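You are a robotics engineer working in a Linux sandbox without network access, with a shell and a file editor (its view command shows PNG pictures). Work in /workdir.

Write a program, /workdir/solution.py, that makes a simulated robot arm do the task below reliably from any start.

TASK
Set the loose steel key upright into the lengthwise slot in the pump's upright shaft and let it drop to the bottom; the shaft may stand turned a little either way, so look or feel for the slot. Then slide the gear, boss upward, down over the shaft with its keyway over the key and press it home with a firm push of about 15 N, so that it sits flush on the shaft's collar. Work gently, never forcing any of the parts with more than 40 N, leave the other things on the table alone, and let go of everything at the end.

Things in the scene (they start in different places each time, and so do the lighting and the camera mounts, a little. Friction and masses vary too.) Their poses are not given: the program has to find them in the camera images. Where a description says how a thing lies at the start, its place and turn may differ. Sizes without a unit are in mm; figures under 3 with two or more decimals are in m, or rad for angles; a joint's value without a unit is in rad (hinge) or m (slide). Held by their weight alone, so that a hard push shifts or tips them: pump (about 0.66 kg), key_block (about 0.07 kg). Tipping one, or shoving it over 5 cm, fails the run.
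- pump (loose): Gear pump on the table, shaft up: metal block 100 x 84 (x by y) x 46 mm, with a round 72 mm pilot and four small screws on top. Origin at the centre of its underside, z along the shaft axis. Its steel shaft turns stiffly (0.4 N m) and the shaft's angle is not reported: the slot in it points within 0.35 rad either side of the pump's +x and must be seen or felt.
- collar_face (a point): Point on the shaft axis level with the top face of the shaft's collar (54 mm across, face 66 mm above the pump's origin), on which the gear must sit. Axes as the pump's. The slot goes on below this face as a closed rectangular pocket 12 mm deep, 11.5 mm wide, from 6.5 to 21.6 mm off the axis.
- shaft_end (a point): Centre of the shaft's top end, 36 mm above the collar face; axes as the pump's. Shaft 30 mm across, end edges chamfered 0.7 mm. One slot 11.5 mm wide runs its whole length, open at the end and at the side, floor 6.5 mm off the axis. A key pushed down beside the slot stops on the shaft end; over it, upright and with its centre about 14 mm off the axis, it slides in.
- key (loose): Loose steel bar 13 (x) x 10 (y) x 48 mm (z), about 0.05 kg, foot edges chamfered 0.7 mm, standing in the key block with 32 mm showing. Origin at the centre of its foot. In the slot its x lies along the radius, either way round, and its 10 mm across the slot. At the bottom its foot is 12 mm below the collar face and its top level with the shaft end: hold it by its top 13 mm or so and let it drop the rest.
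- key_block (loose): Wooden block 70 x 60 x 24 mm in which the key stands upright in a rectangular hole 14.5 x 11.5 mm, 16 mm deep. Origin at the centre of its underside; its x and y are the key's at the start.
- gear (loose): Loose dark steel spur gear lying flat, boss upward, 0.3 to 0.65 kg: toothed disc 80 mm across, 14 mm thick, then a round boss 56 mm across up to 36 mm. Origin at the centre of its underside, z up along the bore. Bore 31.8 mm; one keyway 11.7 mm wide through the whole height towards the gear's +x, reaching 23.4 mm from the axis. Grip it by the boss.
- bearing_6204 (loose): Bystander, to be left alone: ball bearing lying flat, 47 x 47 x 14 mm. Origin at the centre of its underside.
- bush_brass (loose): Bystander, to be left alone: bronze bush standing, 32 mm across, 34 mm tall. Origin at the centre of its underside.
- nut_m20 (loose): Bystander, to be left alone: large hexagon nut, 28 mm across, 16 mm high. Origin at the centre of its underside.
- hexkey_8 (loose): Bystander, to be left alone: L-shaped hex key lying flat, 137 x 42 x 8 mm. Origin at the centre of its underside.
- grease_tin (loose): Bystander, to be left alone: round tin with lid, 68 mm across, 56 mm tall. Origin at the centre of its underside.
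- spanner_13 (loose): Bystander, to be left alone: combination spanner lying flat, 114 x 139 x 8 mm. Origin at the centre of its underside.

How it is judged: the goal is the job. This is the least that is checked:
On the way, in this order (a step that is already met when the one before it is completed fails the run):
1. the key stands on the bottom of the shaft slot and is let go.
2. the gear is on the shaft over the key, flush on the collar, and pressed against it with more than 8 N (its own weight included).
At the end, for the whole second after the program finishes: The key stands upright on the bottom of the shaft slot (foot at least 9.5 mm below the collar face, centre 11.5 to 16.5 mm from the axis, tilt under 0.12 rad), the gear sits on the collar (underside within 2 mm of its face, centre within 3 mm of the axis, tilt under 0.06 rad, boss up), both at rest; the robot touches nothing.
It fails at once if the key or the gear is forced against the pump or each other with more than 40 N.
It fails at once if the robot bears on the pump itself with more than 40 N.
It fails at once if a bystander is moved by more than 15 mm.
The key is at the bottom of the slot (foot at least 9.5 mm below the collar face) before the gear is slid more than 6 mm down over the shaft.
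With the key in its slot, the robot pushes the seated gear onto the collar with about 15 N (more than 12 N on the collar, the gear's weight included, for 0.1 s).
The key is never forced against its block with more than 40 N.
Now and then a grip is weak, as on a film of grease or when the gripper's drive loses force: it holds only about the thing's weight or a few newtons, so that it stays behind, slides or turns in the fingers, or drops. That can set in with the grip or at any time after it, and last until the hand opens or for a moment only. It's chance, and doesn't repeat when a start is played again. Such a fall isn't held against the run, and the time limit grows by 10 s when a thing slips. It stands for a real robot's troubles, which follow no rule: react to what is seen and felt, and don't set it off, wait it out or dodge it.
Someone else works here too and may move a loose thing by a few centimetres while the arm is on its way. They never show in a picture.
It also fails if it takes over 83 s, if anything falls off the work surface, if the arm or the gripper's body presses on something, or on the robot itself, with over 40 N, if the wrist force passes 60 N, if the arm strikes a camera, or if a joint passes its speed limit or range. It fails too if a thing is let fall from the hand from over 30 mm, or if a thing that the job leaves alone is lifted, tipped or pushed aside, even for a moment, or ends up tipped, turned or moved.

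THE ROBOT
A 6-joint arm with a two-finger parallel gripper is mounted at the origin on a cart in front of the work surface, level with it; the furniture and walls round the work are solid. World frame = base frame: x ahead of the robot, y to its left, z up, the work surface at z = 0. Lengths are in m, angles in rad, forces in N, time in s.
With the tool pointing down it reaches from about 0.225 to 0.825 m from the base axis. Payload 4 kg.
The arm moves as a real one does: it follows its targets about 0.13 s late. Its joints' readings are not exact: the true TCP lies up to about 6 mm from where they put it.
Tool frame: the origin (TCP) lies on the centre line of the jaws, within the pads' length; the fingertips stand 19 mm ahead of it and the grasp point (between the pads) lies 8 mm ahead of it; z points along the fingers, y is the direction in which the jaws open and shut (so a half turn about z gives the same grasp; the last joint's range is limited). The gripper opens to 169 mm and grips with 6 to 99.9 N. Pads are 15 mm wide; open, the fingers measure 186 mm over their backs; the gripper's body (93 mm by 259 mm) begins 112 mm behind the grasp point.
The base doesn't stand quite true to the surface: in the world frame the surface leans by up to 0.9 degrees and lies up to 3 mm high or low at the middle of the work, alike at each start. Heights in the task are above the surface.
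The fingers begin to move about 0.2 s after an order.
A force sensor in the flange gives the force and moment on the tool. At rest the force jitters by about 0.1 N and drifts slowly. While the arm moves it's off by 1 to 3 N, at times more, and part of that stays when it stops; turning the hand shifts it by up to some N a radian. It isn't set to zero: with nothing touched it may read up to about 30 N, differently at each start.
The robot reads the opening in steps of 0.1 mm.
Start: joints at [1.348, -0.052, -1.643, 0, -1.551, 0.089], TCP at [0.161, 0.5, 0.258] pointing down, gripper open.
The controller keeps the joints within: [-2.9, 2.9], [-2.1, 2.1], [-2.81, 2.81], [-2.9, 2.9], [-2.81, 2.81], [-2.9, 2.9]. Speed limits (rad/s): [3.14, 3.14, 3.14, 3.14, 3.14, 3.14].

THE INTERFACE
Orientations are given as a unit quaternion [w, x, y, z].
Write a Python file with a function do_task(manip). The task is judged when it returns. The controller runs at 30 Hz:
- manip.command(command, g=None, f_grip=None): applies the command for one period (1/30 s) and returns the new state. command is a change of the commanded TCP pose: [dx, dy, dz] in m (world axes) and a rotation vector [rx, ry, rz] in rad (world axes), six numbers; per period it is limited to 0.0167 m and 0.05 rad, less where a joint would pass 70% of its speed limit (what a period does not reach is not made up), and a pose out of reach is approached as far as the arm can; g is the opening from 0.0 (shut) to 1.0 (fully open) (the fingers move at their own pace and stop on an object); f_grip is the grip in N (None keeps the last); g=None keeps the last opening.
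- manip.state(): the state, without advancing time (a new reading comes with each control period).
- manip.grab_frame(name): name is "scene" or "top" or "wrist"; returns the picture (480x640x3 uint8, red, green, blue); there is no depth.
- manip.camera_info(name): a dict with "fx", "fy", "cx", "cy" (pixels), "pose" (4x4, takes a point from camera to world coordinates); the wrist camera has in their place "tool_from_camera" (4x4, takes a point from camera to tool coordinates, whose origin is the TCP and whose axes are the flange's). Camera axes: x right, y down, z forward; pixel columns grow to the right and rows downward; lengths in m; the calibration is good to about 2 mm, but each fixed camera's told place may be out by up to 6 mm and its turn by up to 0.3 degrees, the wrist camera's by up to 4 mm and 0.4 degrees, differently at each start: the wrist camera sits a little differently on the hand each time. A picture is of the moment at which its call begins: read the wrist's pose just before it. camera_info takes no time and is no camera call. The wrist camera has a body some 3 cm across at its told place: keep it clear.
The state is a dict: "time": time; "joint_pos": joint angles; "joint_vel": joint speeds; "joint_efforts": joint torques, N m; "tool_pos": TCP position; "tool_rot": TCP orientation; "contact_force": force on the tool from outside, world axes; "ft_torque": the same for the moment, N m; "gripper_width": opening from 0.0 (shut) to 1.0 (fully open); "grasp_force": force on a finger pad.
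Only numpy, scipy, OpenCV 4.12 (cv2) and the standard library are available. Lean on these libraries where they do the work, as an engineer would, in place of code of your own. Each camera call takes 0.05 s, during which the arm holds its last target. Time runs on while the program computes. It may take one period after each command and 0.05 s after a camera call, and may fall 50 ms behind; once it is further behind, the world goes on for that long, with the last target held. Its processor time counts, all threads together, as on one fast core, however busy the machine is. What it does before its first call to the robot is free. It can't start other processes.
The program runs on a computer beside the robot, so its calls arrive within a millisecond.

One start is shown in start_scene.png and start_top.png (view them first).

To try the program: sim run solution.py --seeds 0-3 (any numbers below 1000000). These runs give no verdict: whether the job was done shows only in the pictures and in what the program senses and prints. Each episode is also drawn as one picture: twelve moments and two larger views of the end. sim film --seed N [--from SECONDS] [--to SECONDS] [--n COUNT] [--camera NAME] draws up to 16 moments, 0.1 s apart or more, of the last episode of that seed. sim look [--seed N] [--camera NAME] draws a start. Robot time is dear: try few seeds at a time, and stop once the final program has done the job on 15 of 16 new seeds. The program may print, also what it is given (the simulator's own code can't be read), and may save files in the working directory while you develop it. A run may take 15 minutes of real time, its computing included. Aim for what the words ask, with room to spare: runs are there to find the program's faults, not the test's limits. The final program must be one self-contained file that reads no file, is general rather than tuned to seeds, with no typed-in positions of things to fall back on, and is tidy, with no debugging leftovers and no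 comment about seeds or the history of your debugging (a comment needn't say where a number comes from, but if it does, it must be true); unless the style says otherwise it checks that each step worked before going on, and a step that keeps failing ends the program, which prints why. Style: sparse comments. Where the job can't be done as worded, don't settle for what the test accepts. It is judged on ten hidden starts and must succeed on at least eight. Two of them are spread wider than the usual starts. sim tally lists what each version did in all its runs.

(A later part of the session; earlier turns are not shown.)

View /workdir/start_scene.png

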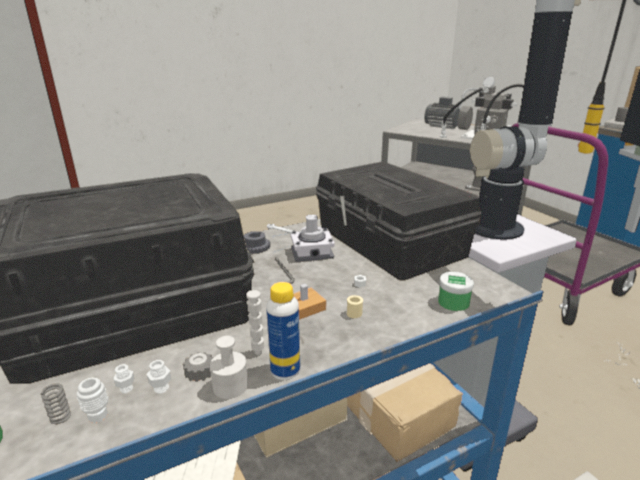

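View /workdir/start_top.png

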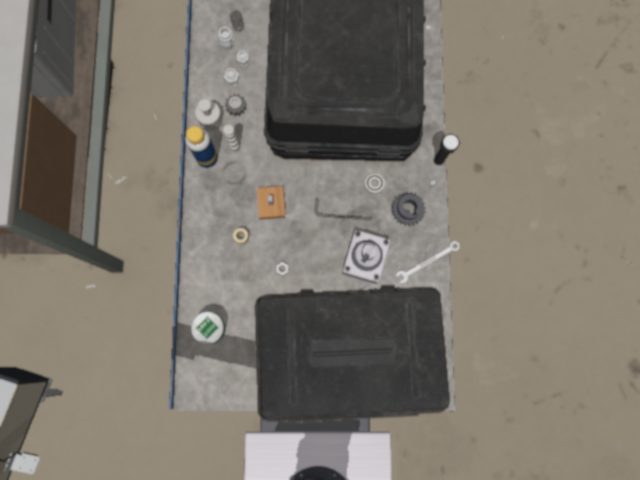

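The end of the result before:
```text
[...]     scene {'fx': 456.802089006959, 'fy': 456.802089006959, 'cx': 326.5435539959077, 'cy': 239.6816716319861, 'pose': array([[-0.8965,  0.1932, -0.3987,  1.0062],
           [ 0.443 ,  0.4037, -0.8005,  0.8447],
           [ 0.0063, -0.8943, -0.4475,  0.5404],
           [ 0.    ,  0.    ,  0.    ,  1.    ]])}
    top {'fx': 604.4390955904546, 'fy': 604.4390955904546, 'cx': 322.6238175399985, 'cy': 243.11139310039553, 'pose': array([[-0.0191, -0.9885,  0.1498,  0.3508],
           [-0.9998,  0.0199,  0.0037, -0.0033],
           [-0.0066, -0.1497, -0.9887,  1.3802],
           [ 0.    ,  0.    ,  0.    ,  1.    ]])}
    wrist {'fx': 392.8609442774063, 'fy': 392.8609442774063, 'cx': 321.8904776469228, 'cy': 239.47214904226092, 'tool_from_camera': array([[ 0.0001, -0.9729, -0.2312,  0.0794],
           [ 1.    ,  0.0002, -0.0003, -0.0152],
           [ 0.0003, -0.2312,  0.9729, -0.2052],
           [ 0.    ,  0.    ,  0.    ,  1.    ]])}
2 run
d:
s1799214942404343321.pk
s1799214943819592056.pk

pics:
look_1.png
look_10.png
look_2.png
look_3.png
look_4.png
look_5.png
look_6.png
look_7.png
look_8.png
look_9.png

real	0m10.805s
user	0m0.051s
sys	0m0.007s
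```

```bash
cd /workdir; cat > t0.py <<'E'
import pickle,glob,cv2,numpy as np
fs=sorted(glob.glob('d/s*.pk'))
D=pickle.load(open(fs[0],'rb'))
def rect(img,ci,z,res=0.001,x0=0.2,x1=0.9,y0=-0.4,y1=0.4):
    xs=np.arange(x1,x0,-res);ys=np.arange(y1,y0,-res)
    X,Y=np.meshgrid(xs,ys,indexing='ij');P=np.stack([X,Y,0*X+z],-1)
    T=ci['pose'];c=(P-T[:3,3])@T[:3,:3]
    return cv2.remap(img,(c[...,0]/c[...,2]*ci['fx']+ci['cx']).astype('f4'),(c[...,1]/c[...,2]*ci['fy']+ci['cy']).astype('f4'),cv2.INTER_CUBIC)
a=rect(*D['top'],0)
b=np.vstack([D['scene'][0],D['top'][0]])
a=cv2.copyMakeBorder(a,0,960-a.shape[0],0,0,0)
cv2.imwrite('m.png',np.hstack([b,a])[...,::-1])
E
python3 t0.py
```

View /workdir/m.png

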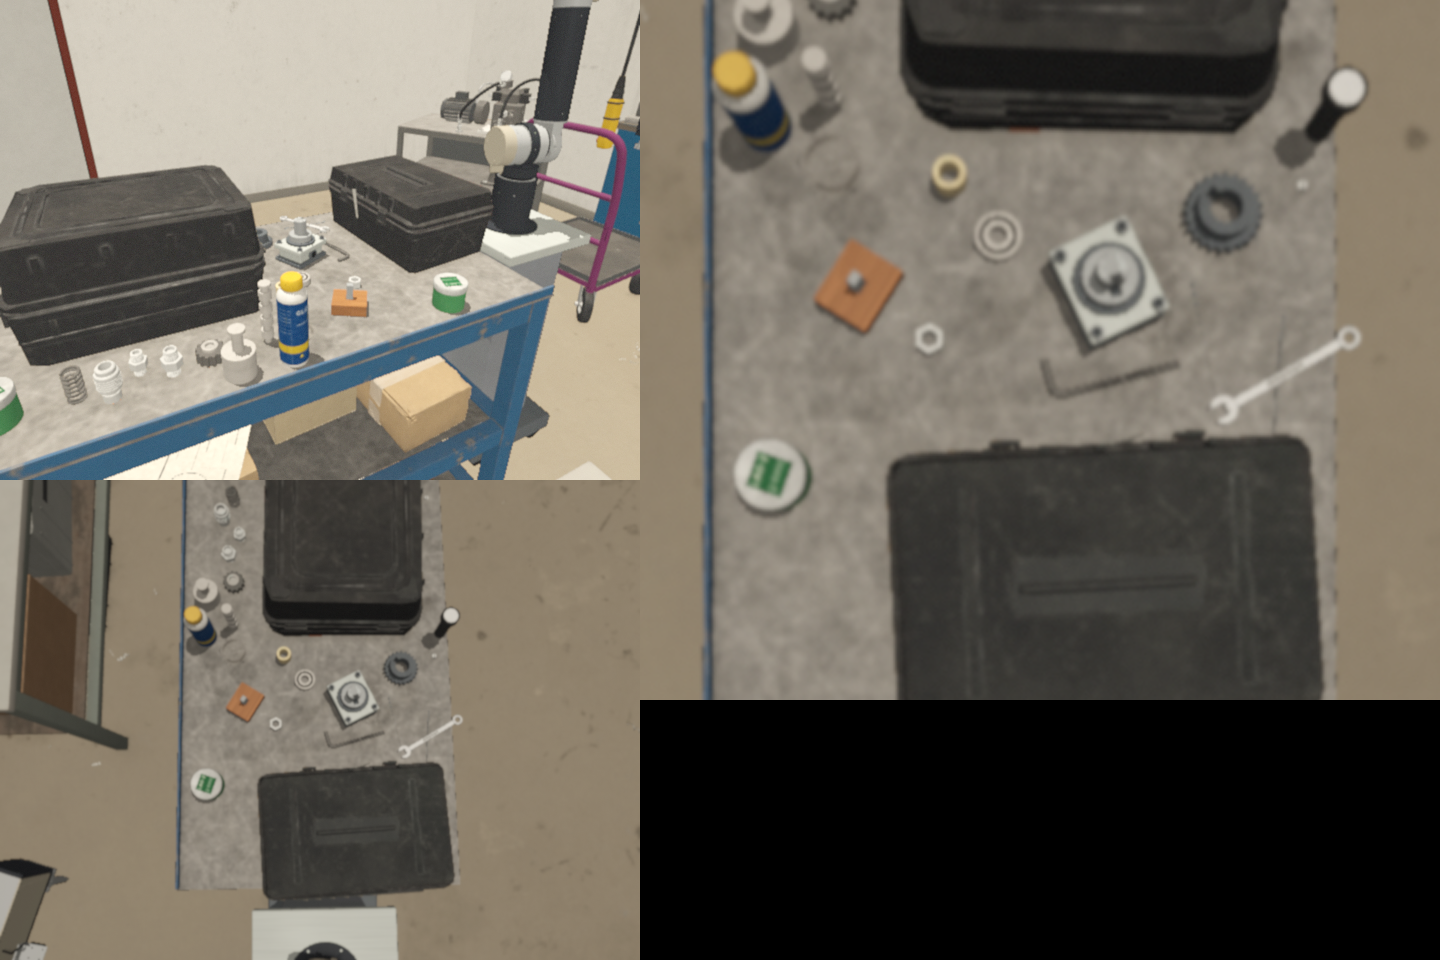

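```bash
cd /workdir; cat > t1.py <<'E'
import pickle,glob,cv2,numpy as np
D=pickle.load(open(sorted(glob.glob('d/s*.pk'))[0],'rb'))
def ray(n,u,v):
    ci=D[n][1];T=ci['pose'];d=T[:3,:3]@[(u-ci['cx'])/ci['fx'],(v-ci['cy'])/ci['fy'],1];return T[:3,3],d/np.linalg.norm(d)
def tri(a,b):
    A=0;B=0
    for o,d in(ray('scene',*a),ray('top',*b)):
        M=np.eye(3)-np.outer(d,d);A=A+M;B=B+M@o
    p=np.linalg.solve(A,B);return p.round(3),np.linalg.norm(M@(p-o)).round(3)
print('bottle',tri((291,277),(192,134)))
print('nearcase far-left',tri((413,204),(259,292)),tri((329,166),(442,283)))
print('farcase near-left',tri((248,200),(265,118)),tri((215,166),(420,120)))
E
python3 t1.py
cat > base.py <<'E'
import cv2
import numpy as np
from scipy.spatial.transform import Rotation as Rot
cv2.setNumThreads(1)
MM=1e-3
DT=1/30
def rz(a): return Rot.from_rotvec([0,0,a]).as_matrix()
def down(yaw): return rz(yaw)@np.diag([1.,-1,-1])
def wrap(a,p=2*np.pi): return (a+p/2)%p-p/2
class View:
    def __init__(s,img,info,T):
        s.img,s.R,s.t=img,T[:3,:3],T[:3,3]
        s.f=np.array([info['fx'],info['fy']]);s.c=np.array([info['cx'],info['cy']])
    def project(s,P):
        c=(P-s.t)@s.R
        return c[...,:2]/c[...,2:]*s.f+s.c
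    def plan(s,centre,z,half,res):
        n=(np.round(np.broadcast_to(half,2)/res)).astype(int)
        o=np.array([centre[0]-n[0]*res,centre[1]-n[1]*res,z])
        K=np.array([[s.f[0],0,s.c[0]],[0,s.f[1],s.c[1]],[0,0,1]])
        H=K@s.R.T@np.column_stack([[res,0,0],[0,res,0],o-s.t])
        return cv2.warpPerspective(s.img,H,(2*n[0]+1,2*n[1]+1),flags=cv2.INTER_LINEAR|cv2.WARP_INVERSE_MAP),o[:2]
def grid(half,res):
    n=round(half/res);a=np.arange(-n,n+1)*res/MM
    return np.meshgrid(a,a)
def coarse(v):
    res=2*MM;out={}
    C,Hf=(0.6,0),(0.24,0.36)
    im,o=v.plan(C,0.024,Hf,res)
    hsv=cv2.cvtColor(im,cv2.COLOR_RGB2HSV)
    m=cv2.inRange(hsv,(4,105,70),(19,255,255))
    best=None
    for c in cv2.findContours(m,cv2.RETR_EXTERNAL,cv2.CHAIN_APPROX_NONE)[0]:
        a=cv2.contourArea(c)*4
        if best is None or abs(a-4200)<best[0]: best=(abs(a-4200),cv2.minAreaRect(c))
    (c,(w,h),a)=best[1]
    out['block']=(o+np.array(c)*res,wrap(np.radians(a)+(np.pi/2 if h>w else 0),np.pi),best[0],w*2,h*2)
    im,o=v.plan(C,0.046,Hf,res);g=cv2.cvtColor(im,cv2.COLOR_RGB2GRAY).astype('f4')
    X,Y=grid(.066,res);R=np.hypot(X,Y);best=(-1,)
    for a in np.radians(np.arange(-90,90,7.5)):
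        U,V=abs(X*np.cos(a)+Y*np.sin(a)),abs(-X*np.sin(a)+Y*np.cos(a))
        t=np.where((U<50)&(V<42),1.,0.3);t[np.hypot(U-41,V-33)<5.5]=0;t[R<36]=.3;t[R<27]=.7
        k=(U<56)&(V<48);t=cv2.GaussianBlur(np.where(k,t-t[k].mean(),0).astype('f4'),(0,0),1)
        _,s,_,l=cv2.minMaxLoc(cv2.matchTemplate(g,t,cv2.TM_CCOEFF_NORMED))
        if s>best[0]:best=(s,o+(np.array(l)+len(X)//2)*res,a)
    out['pump']=(best[1],best[2],best[0])
    im,o=v.plan(C,0.014,Hf,res);g=cv2.cvtColor(im,cv2.COLOR_RGB2GRAY).astype('f4')
    X,Y=grid(.05,res);R=np.hypot(X,Y);t=np.where(R<39,0.,1.);t[R<13]=.5;k=R<50
    t=cv2.GaussianBlur(np.where(k,t-t[k].mean(),0).astype('f4'),(0,0),1)
    r=cv2.matchTemplate(g,t,cv2.TM_CCOEFF_NORMED)
    _,s,_,l=cv2.minMaxLoc(r);cv2.circle(r,l,15,0,-1)
    out['gear']=(o+(np.array(l)+len(X)//2)*res,0,s,r.max())
    return out
class Arm:
    def __init__(s,m):
        s.m=m;s.s=m.state();s.p=s.pos.copy();s.R=s.rot;s.log=[]
    @property
    def pos(s): return np.array(s.s['tool_pos'])
    @property
    def rot(s): return Rot.from_quat(np.roll(s.s['tool_rot'],-1)).as_matrix()
    def step(s,p=None,R=None,g=None,f=None):
        p=s.p if p is None else np.array(p,float);R=s.R if R is None else R
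        s.s=s.m.command(np.r_[p-s.p,Rot.from_matrix(R@s.R.T).as_rotvec()],g,f);s.p,s.R=p,R
        s.log.append((s.s,p,R))
    def wait(s,t):
        for _ in range(round(t/DT)): s.step()
    def move(s,p,R=None,v=.4):
        R=s.R if R is None else R
        p0,R0=s.p,s.R;d=np.array(p)-p0;w=Rot.from_matrix(R@R0.T).as_rotvec()
        L,A=np.linalg.norm(d),np.linalg.norm(w)
        T=max(1.57*L/v,1.57*A/1.3,np.sqrt(4.9*L/1.5),np.sqrt(4.9*A/6),DT);n=int(np.ceil(T/DT))
        for i in range(1,n+1):
            u=.5-.5*np.cos(np.pi*i/n);s.step(p0+u*d,Rot.from_rotvec(u*w).as_matrix()@R0)
    def view(s,name):
        info=s.m.camera_info(name);s.s=s.m.state()
        if name=='wrist':
            T=np.eye(4);T[:3,:3]=s.rot;T[:3,3]=s.pos;T=T@info['tool_from_camera']
        else:T=np.array(info['pose'])
        v=View(s.m.grab_frame(name),info,T);v.state=s.s;v.info=info
        return v
E
cat > t2.py <<'E'
from base import *
import pickle,glob,time
D=pickle.load(open(sorted(glob.glob('d/s*.pk'))[0],'rb'));ci=D['top'][1]
for i in range(1,9):
    t=time.time();print(coarse(View(cv2.imread(f'pics/look_{i}.png')[...,::-1].copy(),ci,ci['pose'])),time.time()-t)
E
python3 t2.py | sed 's/np.float[0-9]*//g;s/array//g' | sed -E 's/([0-9]\.[0-9]{3})[0-9]+/\1/g'
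```

```text
bottle (array([0.776, 0.269, 0.164]), np.float64(0.005))
nearcase far-left (array([0.441, 0.127, 0.178]), np.float64(0.004)) (array([ 0.454, -0.241,  0.157]), np.float64(0.005))
farcase near-left (array([0.786, 0.107, 0.236]), np.float64(0.009)) (array([ 0.777, -0.201,  0.212]), np.float64(0.003))
{'block': (([0.609 , 0.178]), (-0.558), 108.0, 61.267, 71.231), 'pump': (([ 0.612, -0.066]), (0.392), 0.684), 'gear': (([ 0.68 , -0.178]), 0, 0.742, (0.512))} 0.096
{'block': (([0.528 , 0.096]), (-0.214), 504.0, 58.885, 67.637), 'pump': (([ 0.642, -0.012]), (-0.392), 0.604), 'gear': (([ 0.596, -0.12 ]), 0, 0.714, (0.471))} 0.092
{'block': (([ 0.654, -0.110 ]), (-0.174), 696.0, 55.495, 68.123), 'pump': (([0.616, 0.064]), (0.130), 0.715), 'gear': (([0.534, 0.164]), 0, 0.821, (0.471))} 0.091
{'block': (([ 0.567, -0.178]), (-0.071), 486.0, 57.852, 68.824), 'pump': (([0.606, 0.05 ]), (-0.392), 0.731), 'gear': (([0.57 , 0.172]), 0, 0.793, (0.457))} 0.095
{'block': (([ 0.589, -0.128]), (-0.124), 560.0, 57.800, 67.971), 'pump': (([ 0.542, -0.004]), (-0.261), 0.701), 'gear': (([0.6  , 0.196]), 0, 0.828, (0.408))} 0.077
{'block': (([0.510, 0.206]), (-0.370), 744.0, 56.748, 65.447), 'pump': (([0.592, 0.074]), (-0.130), 0.654), 'gear': (([ 0.536, -0.118]), 0, 0.795, (0.483))} 0.089
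{'block': (([0.517, 0.088 ]), (-0.426), 424.0, 58.760, 68.194), 'pump': (([0.658, 0.106]), (-0.261), 0.734), 'gear': (([ 0.602, -0.194]), 0, 0.779, (0.525))} 0.085
{'block': (([ 0.567, -0.186]), (-0.558), 514.0, 56.603, 69.323), 'pump': (([0.556, 0.028]), (0.261), 0.694), 'gear': (([0.654, 0.1  ]), 0, 0.798, (0.489))} 0.084
```

```bash
cd /workdir; cat base.py > p1.py; cat >> p1.py <<'E'
import pickle,time
def do_task(m):
    a=Arm(m);V=[]
    def snap(tag,n='wrist'):
        a.wait(.4);v=a.view(n);T=np.eye(4);T[:3,:3]=v.R;T[:3,3]=v.t
        V.append((tag,v.img,v.info,T,v.state))
        print(tag,round(a.s['time'],2),((a.pos-a.p)/MM).round(2),Rot.from_matrix(a.rot@a.R.T).as_rotvec().round(4),a.s['joint_pos'].round(2),a.s['contact_force'].round(1),a.s['gripper_width']*169)
        return v
    c=coarse(snap('top','top'));print(c)
    a.step(g=.3)
    a.move([.45,.3,.26],down(.5))
    for n,z in(('block',.056),('pump',.102),('gear',.036)):
        p=c[n][0]
        a.step(g=.3 if n=='block' else 0.06 if n=='pump' else .5)
        a.move([p[0]-.06,p[1]-.015,.22],down(0));snap(n+'hi')
        a.move([max(p[0]-.06,.5),p[1],max(z+.04,.11)]);snap(n+'vert')
        a.move([p[0],p[1],max(z+.04,.1)]);snap(n+'over')
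        a.move([p[0],p[1],.16])
    snap('top','top');snap('scene','scene')
    a.step(g=0)
    for p in([.42,.12,.28],[.42,-.05,.28],[.42,-.2,.28],[.7,-.2,.3],[.7,-.05,.3],[.7,.1,.3]):
        a.move(p);snap('case')
    pickle.dump((V,a.log),open(f'/workdir/d/e{time.time_ns()}.pk','wb'))
E
sim run p1.py --seeds 1-2
cat > t3.py <<'E'
import pickle,glob,cv2,numpy as np
for k,f in enumerate(sorted(glob.glob('d/e*.pk'))):
    V,_=pickle.load(open(f,'rb'));I=[v[1][...,::-1] for v in V]
    cv2.imwrite(f'm{k}.png',np.vstack([np.hstack(I[1+3*i:4+3*i]) for i in range(3)]))
    cv2.imwrite(f'c{k}.png',np.vstack([np.hstack(I[9+3*i:12+3*i]) for i in range(3)]))
E
python3 t3.py
```

View /workdir/m0.png

View /workdir/c0.png

```text
seed 1: ran (23.63 s)
  peaks (forces smoothed over 0.04 s; joint_speed as a share of its limit): {'wrist_N': 3.39, 'joint_speed': 0.35}
  printed:
    top 0.4 [0.   0.02 0.04] [ 0.0001 -0.     -0.    ] [ 1.35 -0.05 -1.64  0.   -1.55  0.09] [  2.1 -12.7  -5.8] 169.0419801277502
    {'block': (array([0.6091573 , 0.17865167]), np.float64(-0.5585993036456376), 112.0, 61.26787185668945, 71.23185729980469), 'pump': (array([ 0.612, -0.066]), np.float64(0.39269908169872414), 0.6848621964454651), 'gear': (array([ 0.68 , -0.178]), 0, 0.7431532740592957, np.float32(0.5113531))}
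    blockhi 3.08 [ 1.53 -0.22  0.51] [-0.0044  0.0008  0.0004] [ 0.37  0.08 -1.58 -0.   -1.49  0.37] [ -4.1 -12.7  -5.6] 50.67001419446416
    blockvert 4.17 [ 2.47 -1.05  0.76] [-0.0032  0.     -0.0017] [ 0.39  0.14 -1.72 -0.   -1.28  0.4 ] [ -4.1 -12.4  -5.5] 50.67001419446416
    blockover 5.08 [ 1.56 -0.24  0.12] [-0.0031  0.001  -0.0001] [ 0.36  0.28 -1.57 -0.   -1.29  0.36] [ -4.1 -12.7  -5.5] 50.67001419446416
    pumphi 7.13 [ 1.35 -0.04  0.03] [-0.0038  0.0029  0.0013] [-0.06  0.04 -1.62 -0.   -1.48 -0.06] [ -3.8 -10.   -5.2] 10.077229713744973
    pumpvert 8.12 [ 2.14 -1.    0.85] [-0.0034  0.0003 -0.0013] [-0.03  0.06 -1.74 -0.   -1.34 -0.03] [ -3.7 -12.9  -4.7] 10.077229713744973
    pumpover 9.03 [ 1.83 -1.03  0.  ] [-0.0034  0.0008 -0.0015] [-0.03  0.21 -1.58 -0.   -1.35 -0.03] [ -4.  -12.7  -6. ] 10.077229713744973
    gearhi 10.48 [1.13 0.22 0.25] [-0.0037  0.004   0.0003] [-0.23  0.26 -1.37 -0.   -1.51 -0.23] [ -2.8 -12.6  -5. ] 84.45002365744027
    gearvert 11.57 [ 2.16 -1.16  0.63] [-0.0034  0.0007 -0.0016] [-0.21  0.3  -1.53 -0.   -1.31 -0.2 ] [ -3.4 -12.8  -5.5] 84.45002365744027
    gearover 12.48 [ 1.78 -0.98  0.15] [-0.0034  0.0009 -0.0015] [-0.19  0.44 -1.37 -0.   -1.33 -0.19] [ -4.5 -12.6  -5. ] 84.45002365744027
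    top 13.4 [ 1.59 -0.97 -0.39] [-0.0032  0.0023 -0.0017] [-0.19  0.42 -1.29 -0.   -1.43 -0.19] [ -3.6 -12.5  -5.6] 84.45002365744027
    scene 13.85 [ 1.81 -1.11  0.15] [-0.0036  0.0015 -0.0015] [-0.19  0.42 -1.29 -0.   -1.43 -0.19] [ -3.5 -12.1  -6.3] 84.45002365744027
    case 15.97 [ 1.91 -1.32  0.47] [-0.0039  0.0008 -0.0021] [ 0.38 -0.27 -1.79 -0.   -1.62  0.39] [ -4.2 -12.4  -5.8] 0.42579843860894256
    case 17.18 [ 1.08 -0.61 -0.23] [-0.003   0.0029 -0.0003] [-0.01 -0.3  -1.82 -0.   -1.63 -0.01] [ -4.1 -11.8  -5.6] 0.42579843860894256
    case 18.37 [ 1.5  -0.67  0.33] [-0.0037  0.0025 -0.0005] [-0.34 -0.2  -1.73 -0.   -1.61 -0.34] [ -3.2 -12.9  -5.1] 0.42579843860894256
    case 19.95 [ 1.38 -0.93  0.51] [-0.0036  0.0021 -0.0022] [-0.21  0.49 -0.94 -0.   -1.72 -0.21] [ -3.9 -12.8  -5.8] 0.42579843860894256
    case 21.13 [ 1.83 -0.27  0.06] [-0.0027  0.0019 -0.0006] [-0.    0.41 -1.04 -0.   -1.69 -0.  ] [ -3.7 -12.9  -6. ] 0.42579843860894256
    case 22.28 [ 1.96 -1.26  0.3 ] [-0.0038  0.0005 -0.0015] [ 0.21  0.42 -1.02 -0.   -1.7   0.21] [ -3.4 -13.1  -5.4] 0.42579843860894256
seed 2: ran (23.03 s)
  peaks (forces smoothed over 0.04 s; joint_speed as a share of its limit): {'wrist_N': 3.39, 'joint_speed': 0.35}; upsets: ['pump was moved 19 mm at 4.5 s']
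  printed:
    top 0.4 [0.01 0.02 0.04] [ 0.0001 -0.     -0.    ] [ 1.35 -0.05 -1.64  0.   -1.55  0.09] [ -0.4  -4.9 -19. ] 169.0419801277502
    {'block': (array([0.54771765, 0.10472937]), np.float64(-0.21866896131309765), 306.0, 60.30665588378906, 68.98387145996094), 'pump': (array([ 0.664, -0.008]), np.float64(-0.39269908169872414), 0.6001330018043518), 'gear': (array([ 0.616, -0.118]), 0, 0.7003467679023743, np.float32(0.49798304))}
    blockhi 3.18 [ 1.74 -0.58  0.47] [-0.0044  0.0016 -0.0005] [ 0.28 -0.11 -1.77 -0.   -1.49  0.28] [ -2.   -6.2 -18.7] 50.67001419446416
    blockvert 4.27 [ 2.45 -1.14  0.86] [-0.0033 -0.0005 -0.0016] [ 0.3  -0.02 -1.89 -0.   -1.28  0.3 ] [ -1.8  -6.2 -18.2] 50.67001419446416
    blockover 5.12 [ 1.67 -0.38  0.02] [-0.003   0.001  -0.0001] [ 0.27  0.1  -1.79 -0.   -1.26  0.27] [ -2.5  -7.1 -19.4] 50.67001419446416
    pumphi 6.8 [ 1.75 -0.16  0.24] [-0.0041  0.0013  0.0012] [ 0.04  0.15 -1.5  -0.   -1.49  0.04] [ -1.4  -4.1 -19.5] 10.077229713744973
    pumpvert 7.78 [ 2.02 -0.86  0.53] [-0.003   0.0012 -0.0014] [ 0.06  0.18 -1.61 -0.   -1.35  0.07] [ -3.   -6.2 -18.9] 10.077229713744973
    pumpover 8.7 [ 1.84 -0.59  0.04] [-0.0031  0.0008 -0.0012] [ 0.06  0.33 -1.44 -0.   -1.38  0.06] [ -2.6  -6.3 -19.3] 10.077229713744973
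    gearhi 10.22 [ 1.95 -0.24  0.09] [-0.0041  0.0023  0.0003] [-0.15  0.07 -1.59 -0.   -1.48 -0.15] [ -2.1  -6.4 -19. ] 84.45002365744027
    gearvert 11.3 [ 2.12 -1.07  0.9 ] [-0.0034  0.0002 -0.0016] [-0.13  0.12 -1.75 -0.   -1.28 -0.12] [ -2.5  -5.7 -18.1] 84.45002365744027
    gearover 12.22 [ 1.86 -0.98  0.07] [-0.0033  0.0007 -0.0016] [-0.11  0.26 -1.6  -0.   -1.28 -0.11] [ -2.1  -6.1 -19. ] 84.45002365744027
    top 13.13 [ 1.51 -1.11 -0.45] [-0.0035  0.0026 -0.0017] [-0.11  0.23 -1.52 -0.   -1.39 -0.11] [ -2.4  -5.9 -19.5] 84.45002365744027
    scene 13.58 [ 1.78 -1.13  0.18] [-0.0037  0.0016 -0.0015] [-0.11  0.23 -1.52 -0.   -1.39 -0.11] [ -2.7  -6.3 -19.3] 84.45002365744027
    case 15.37 [ 1.87 -1.22  0.52] [-0.0039  0.0008 -0.002 ] [ 0.38 -0.27 -1.79 -0.   -1.62  0.39] [ -2.2  -5.8 -18.8] 0.42579843860894256
    case 16.58 [ 1.08 -0.63 -0.23] [-0.003   0.0029 -0.0003] [-0.01 -0.3  -1.82 -0.   -1.63 -0.01] [ -2.5  -5.6 -19. ] 0.42579843860894256
    case 17.77 [ 1.5  -0.67  0.32] [-0.0037  0.0025 -0.0005] [-0.34 -0.2  -1.73 -0.   -1.61 -0.34] [ -2.2  -5.9 -19.4] 0.42579843860894256
    case 19.35 [ 1.38 -0.94  0.51] [-0.0036  0.0021 -0.0022] [-0.21  0.49 -0.94 -0.   -1.72 -0.21] [ -2.4  -6.1 -19.2] 0.42579843860894256
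    case 20.53 [ 1.84 -0.27  0.06] [-0.0027  0.0019 -0.0006] [-0.    0.41 -1.04 -0.   -1.69 -0.  ] [ -2.2  -6.3 -19.5] 0.42579843860894256
    case 21.68 [ 1.96 -1.26  0.3 ] [-0.0039  0.0005 -0.0015] [ 0.21  0.42 -1.02 -0.   -1.7   0.21] [ -2.5  -6.4 -18.4] 0.42579843860894256
seed 1 drawn, picture: /workdir/pics/film_4_1.png
seed 2 drawn, picture: /workdir/pics/film_4_2.png
2 run
```

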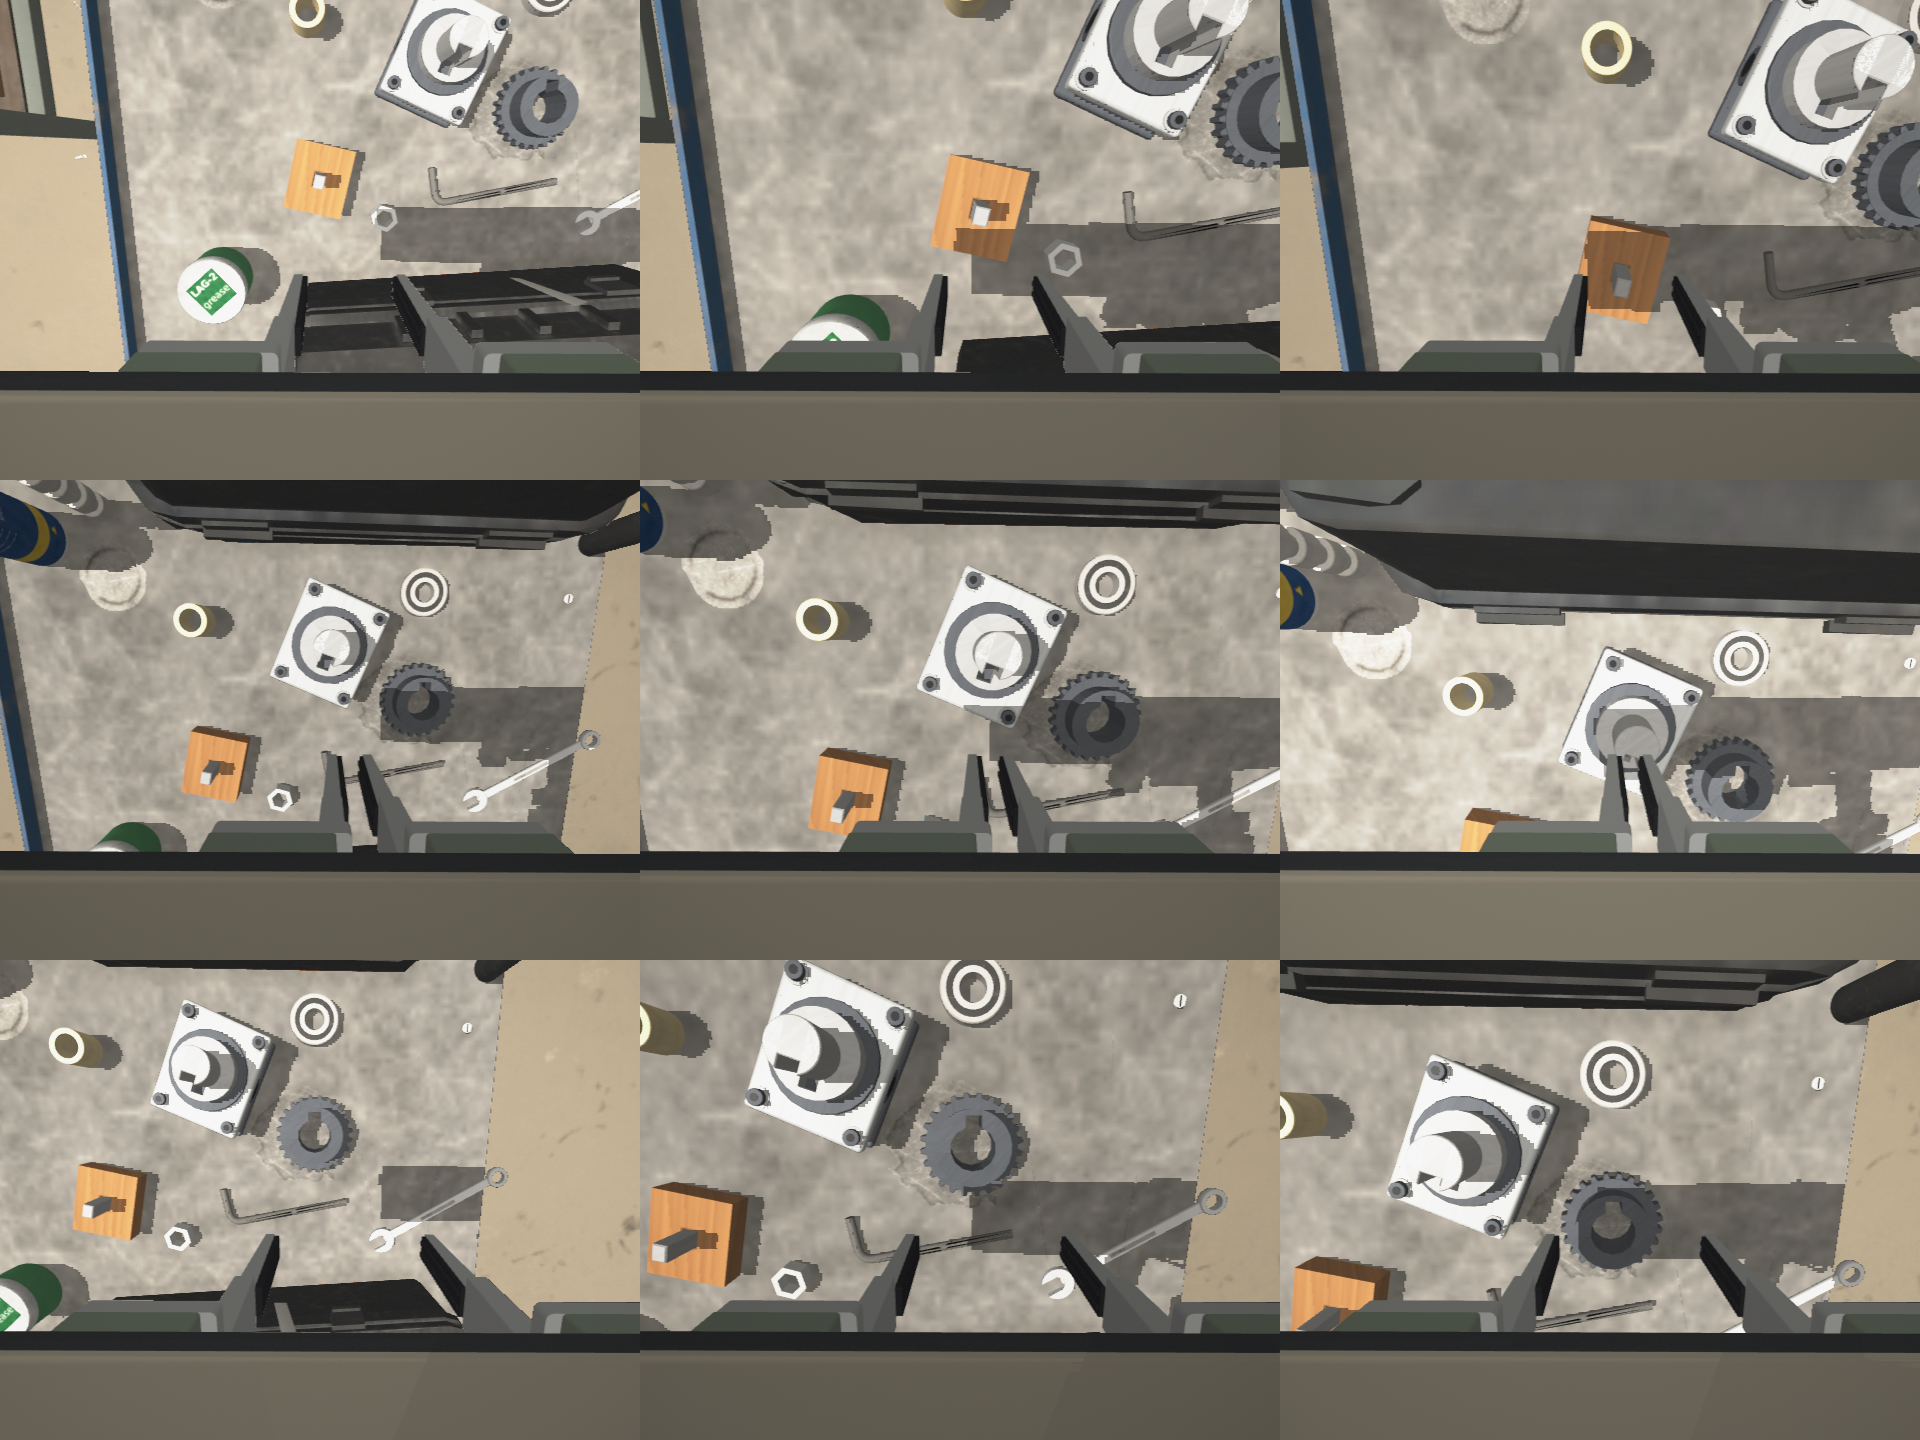

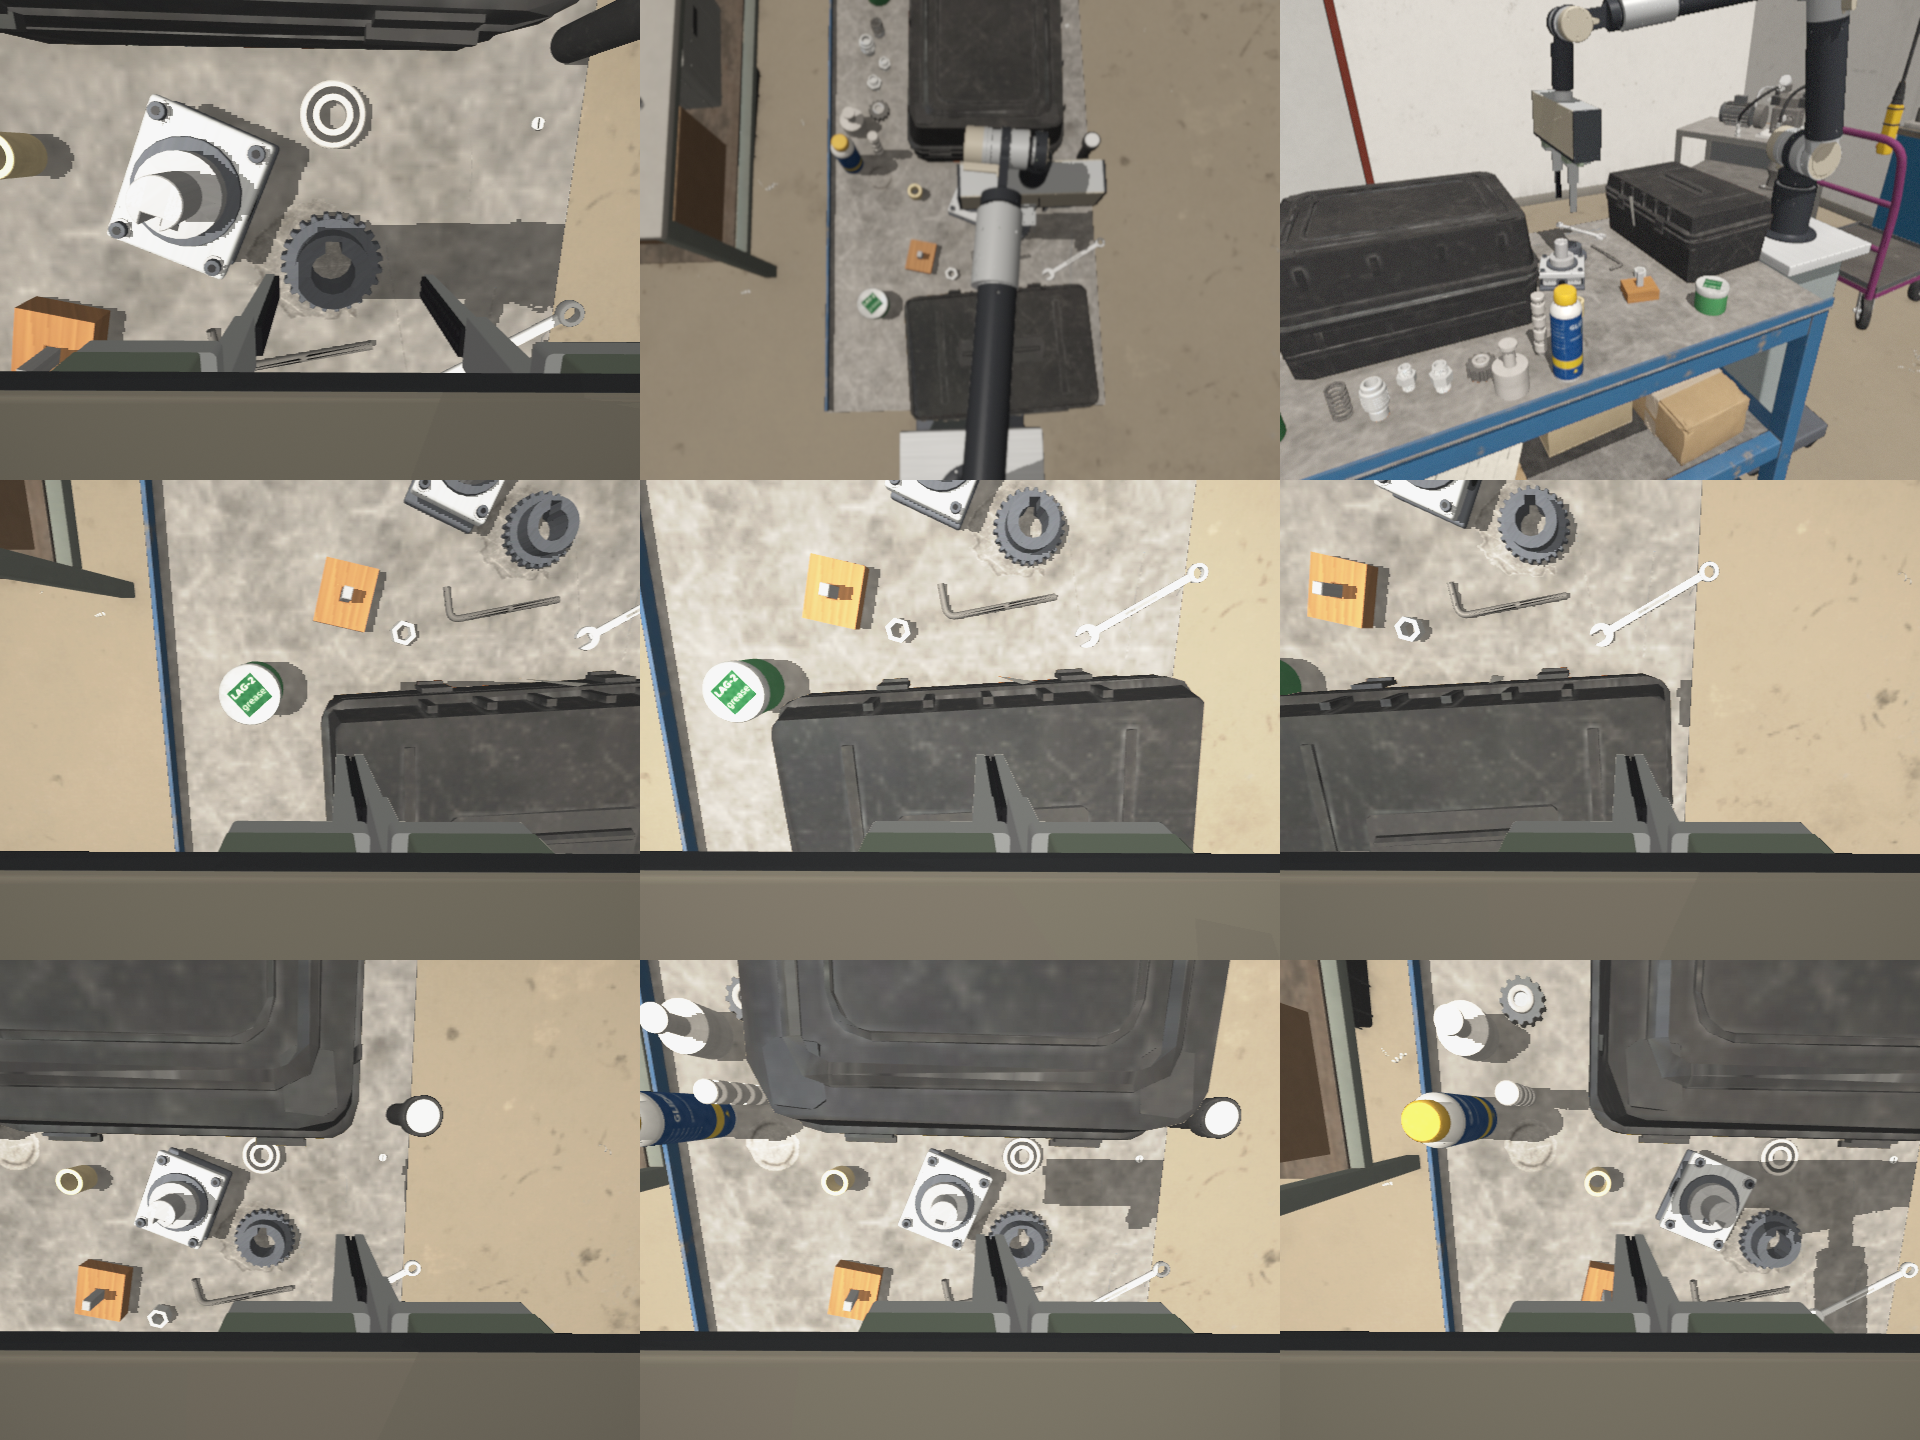

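```bash
cd /workdir; cat > t4.py <<'E'
from base import *
import pickle,glob
rows=[]
for k,f in enumerate(sorted(glob.glob('d/e*.pk'))):
    V,_=pickle.load(open(f,'rb'));c=coarse(View(*V[0][1:4]))
    for j in(2,3):
      row=[]
      for i,(n,z) in enumerate((('block',.04),('pump',.07),('gear',.03))):
        v=View(*V[j+3*i][1:4]);u=v.project(np.r_[c[n][0],z]).astype(int);h=80 if n=='pump' else 64
        row.append(cv2.resize(v.img[u[1]-h:u[1]+h,u[0]-h:u[0]+h,::-1],(640,640),interpolation=cv2.INTER_NEAREST))
      rows.append(np.hstack(row))
cv2.imwrite('m0.png',np.vstack(rows[:2]));cv2.imwrite('m1.png',np.vstack(rows[2:]))
E
python3 t4.py
```

View /workdir/m0.png

View /workdir/m1.png

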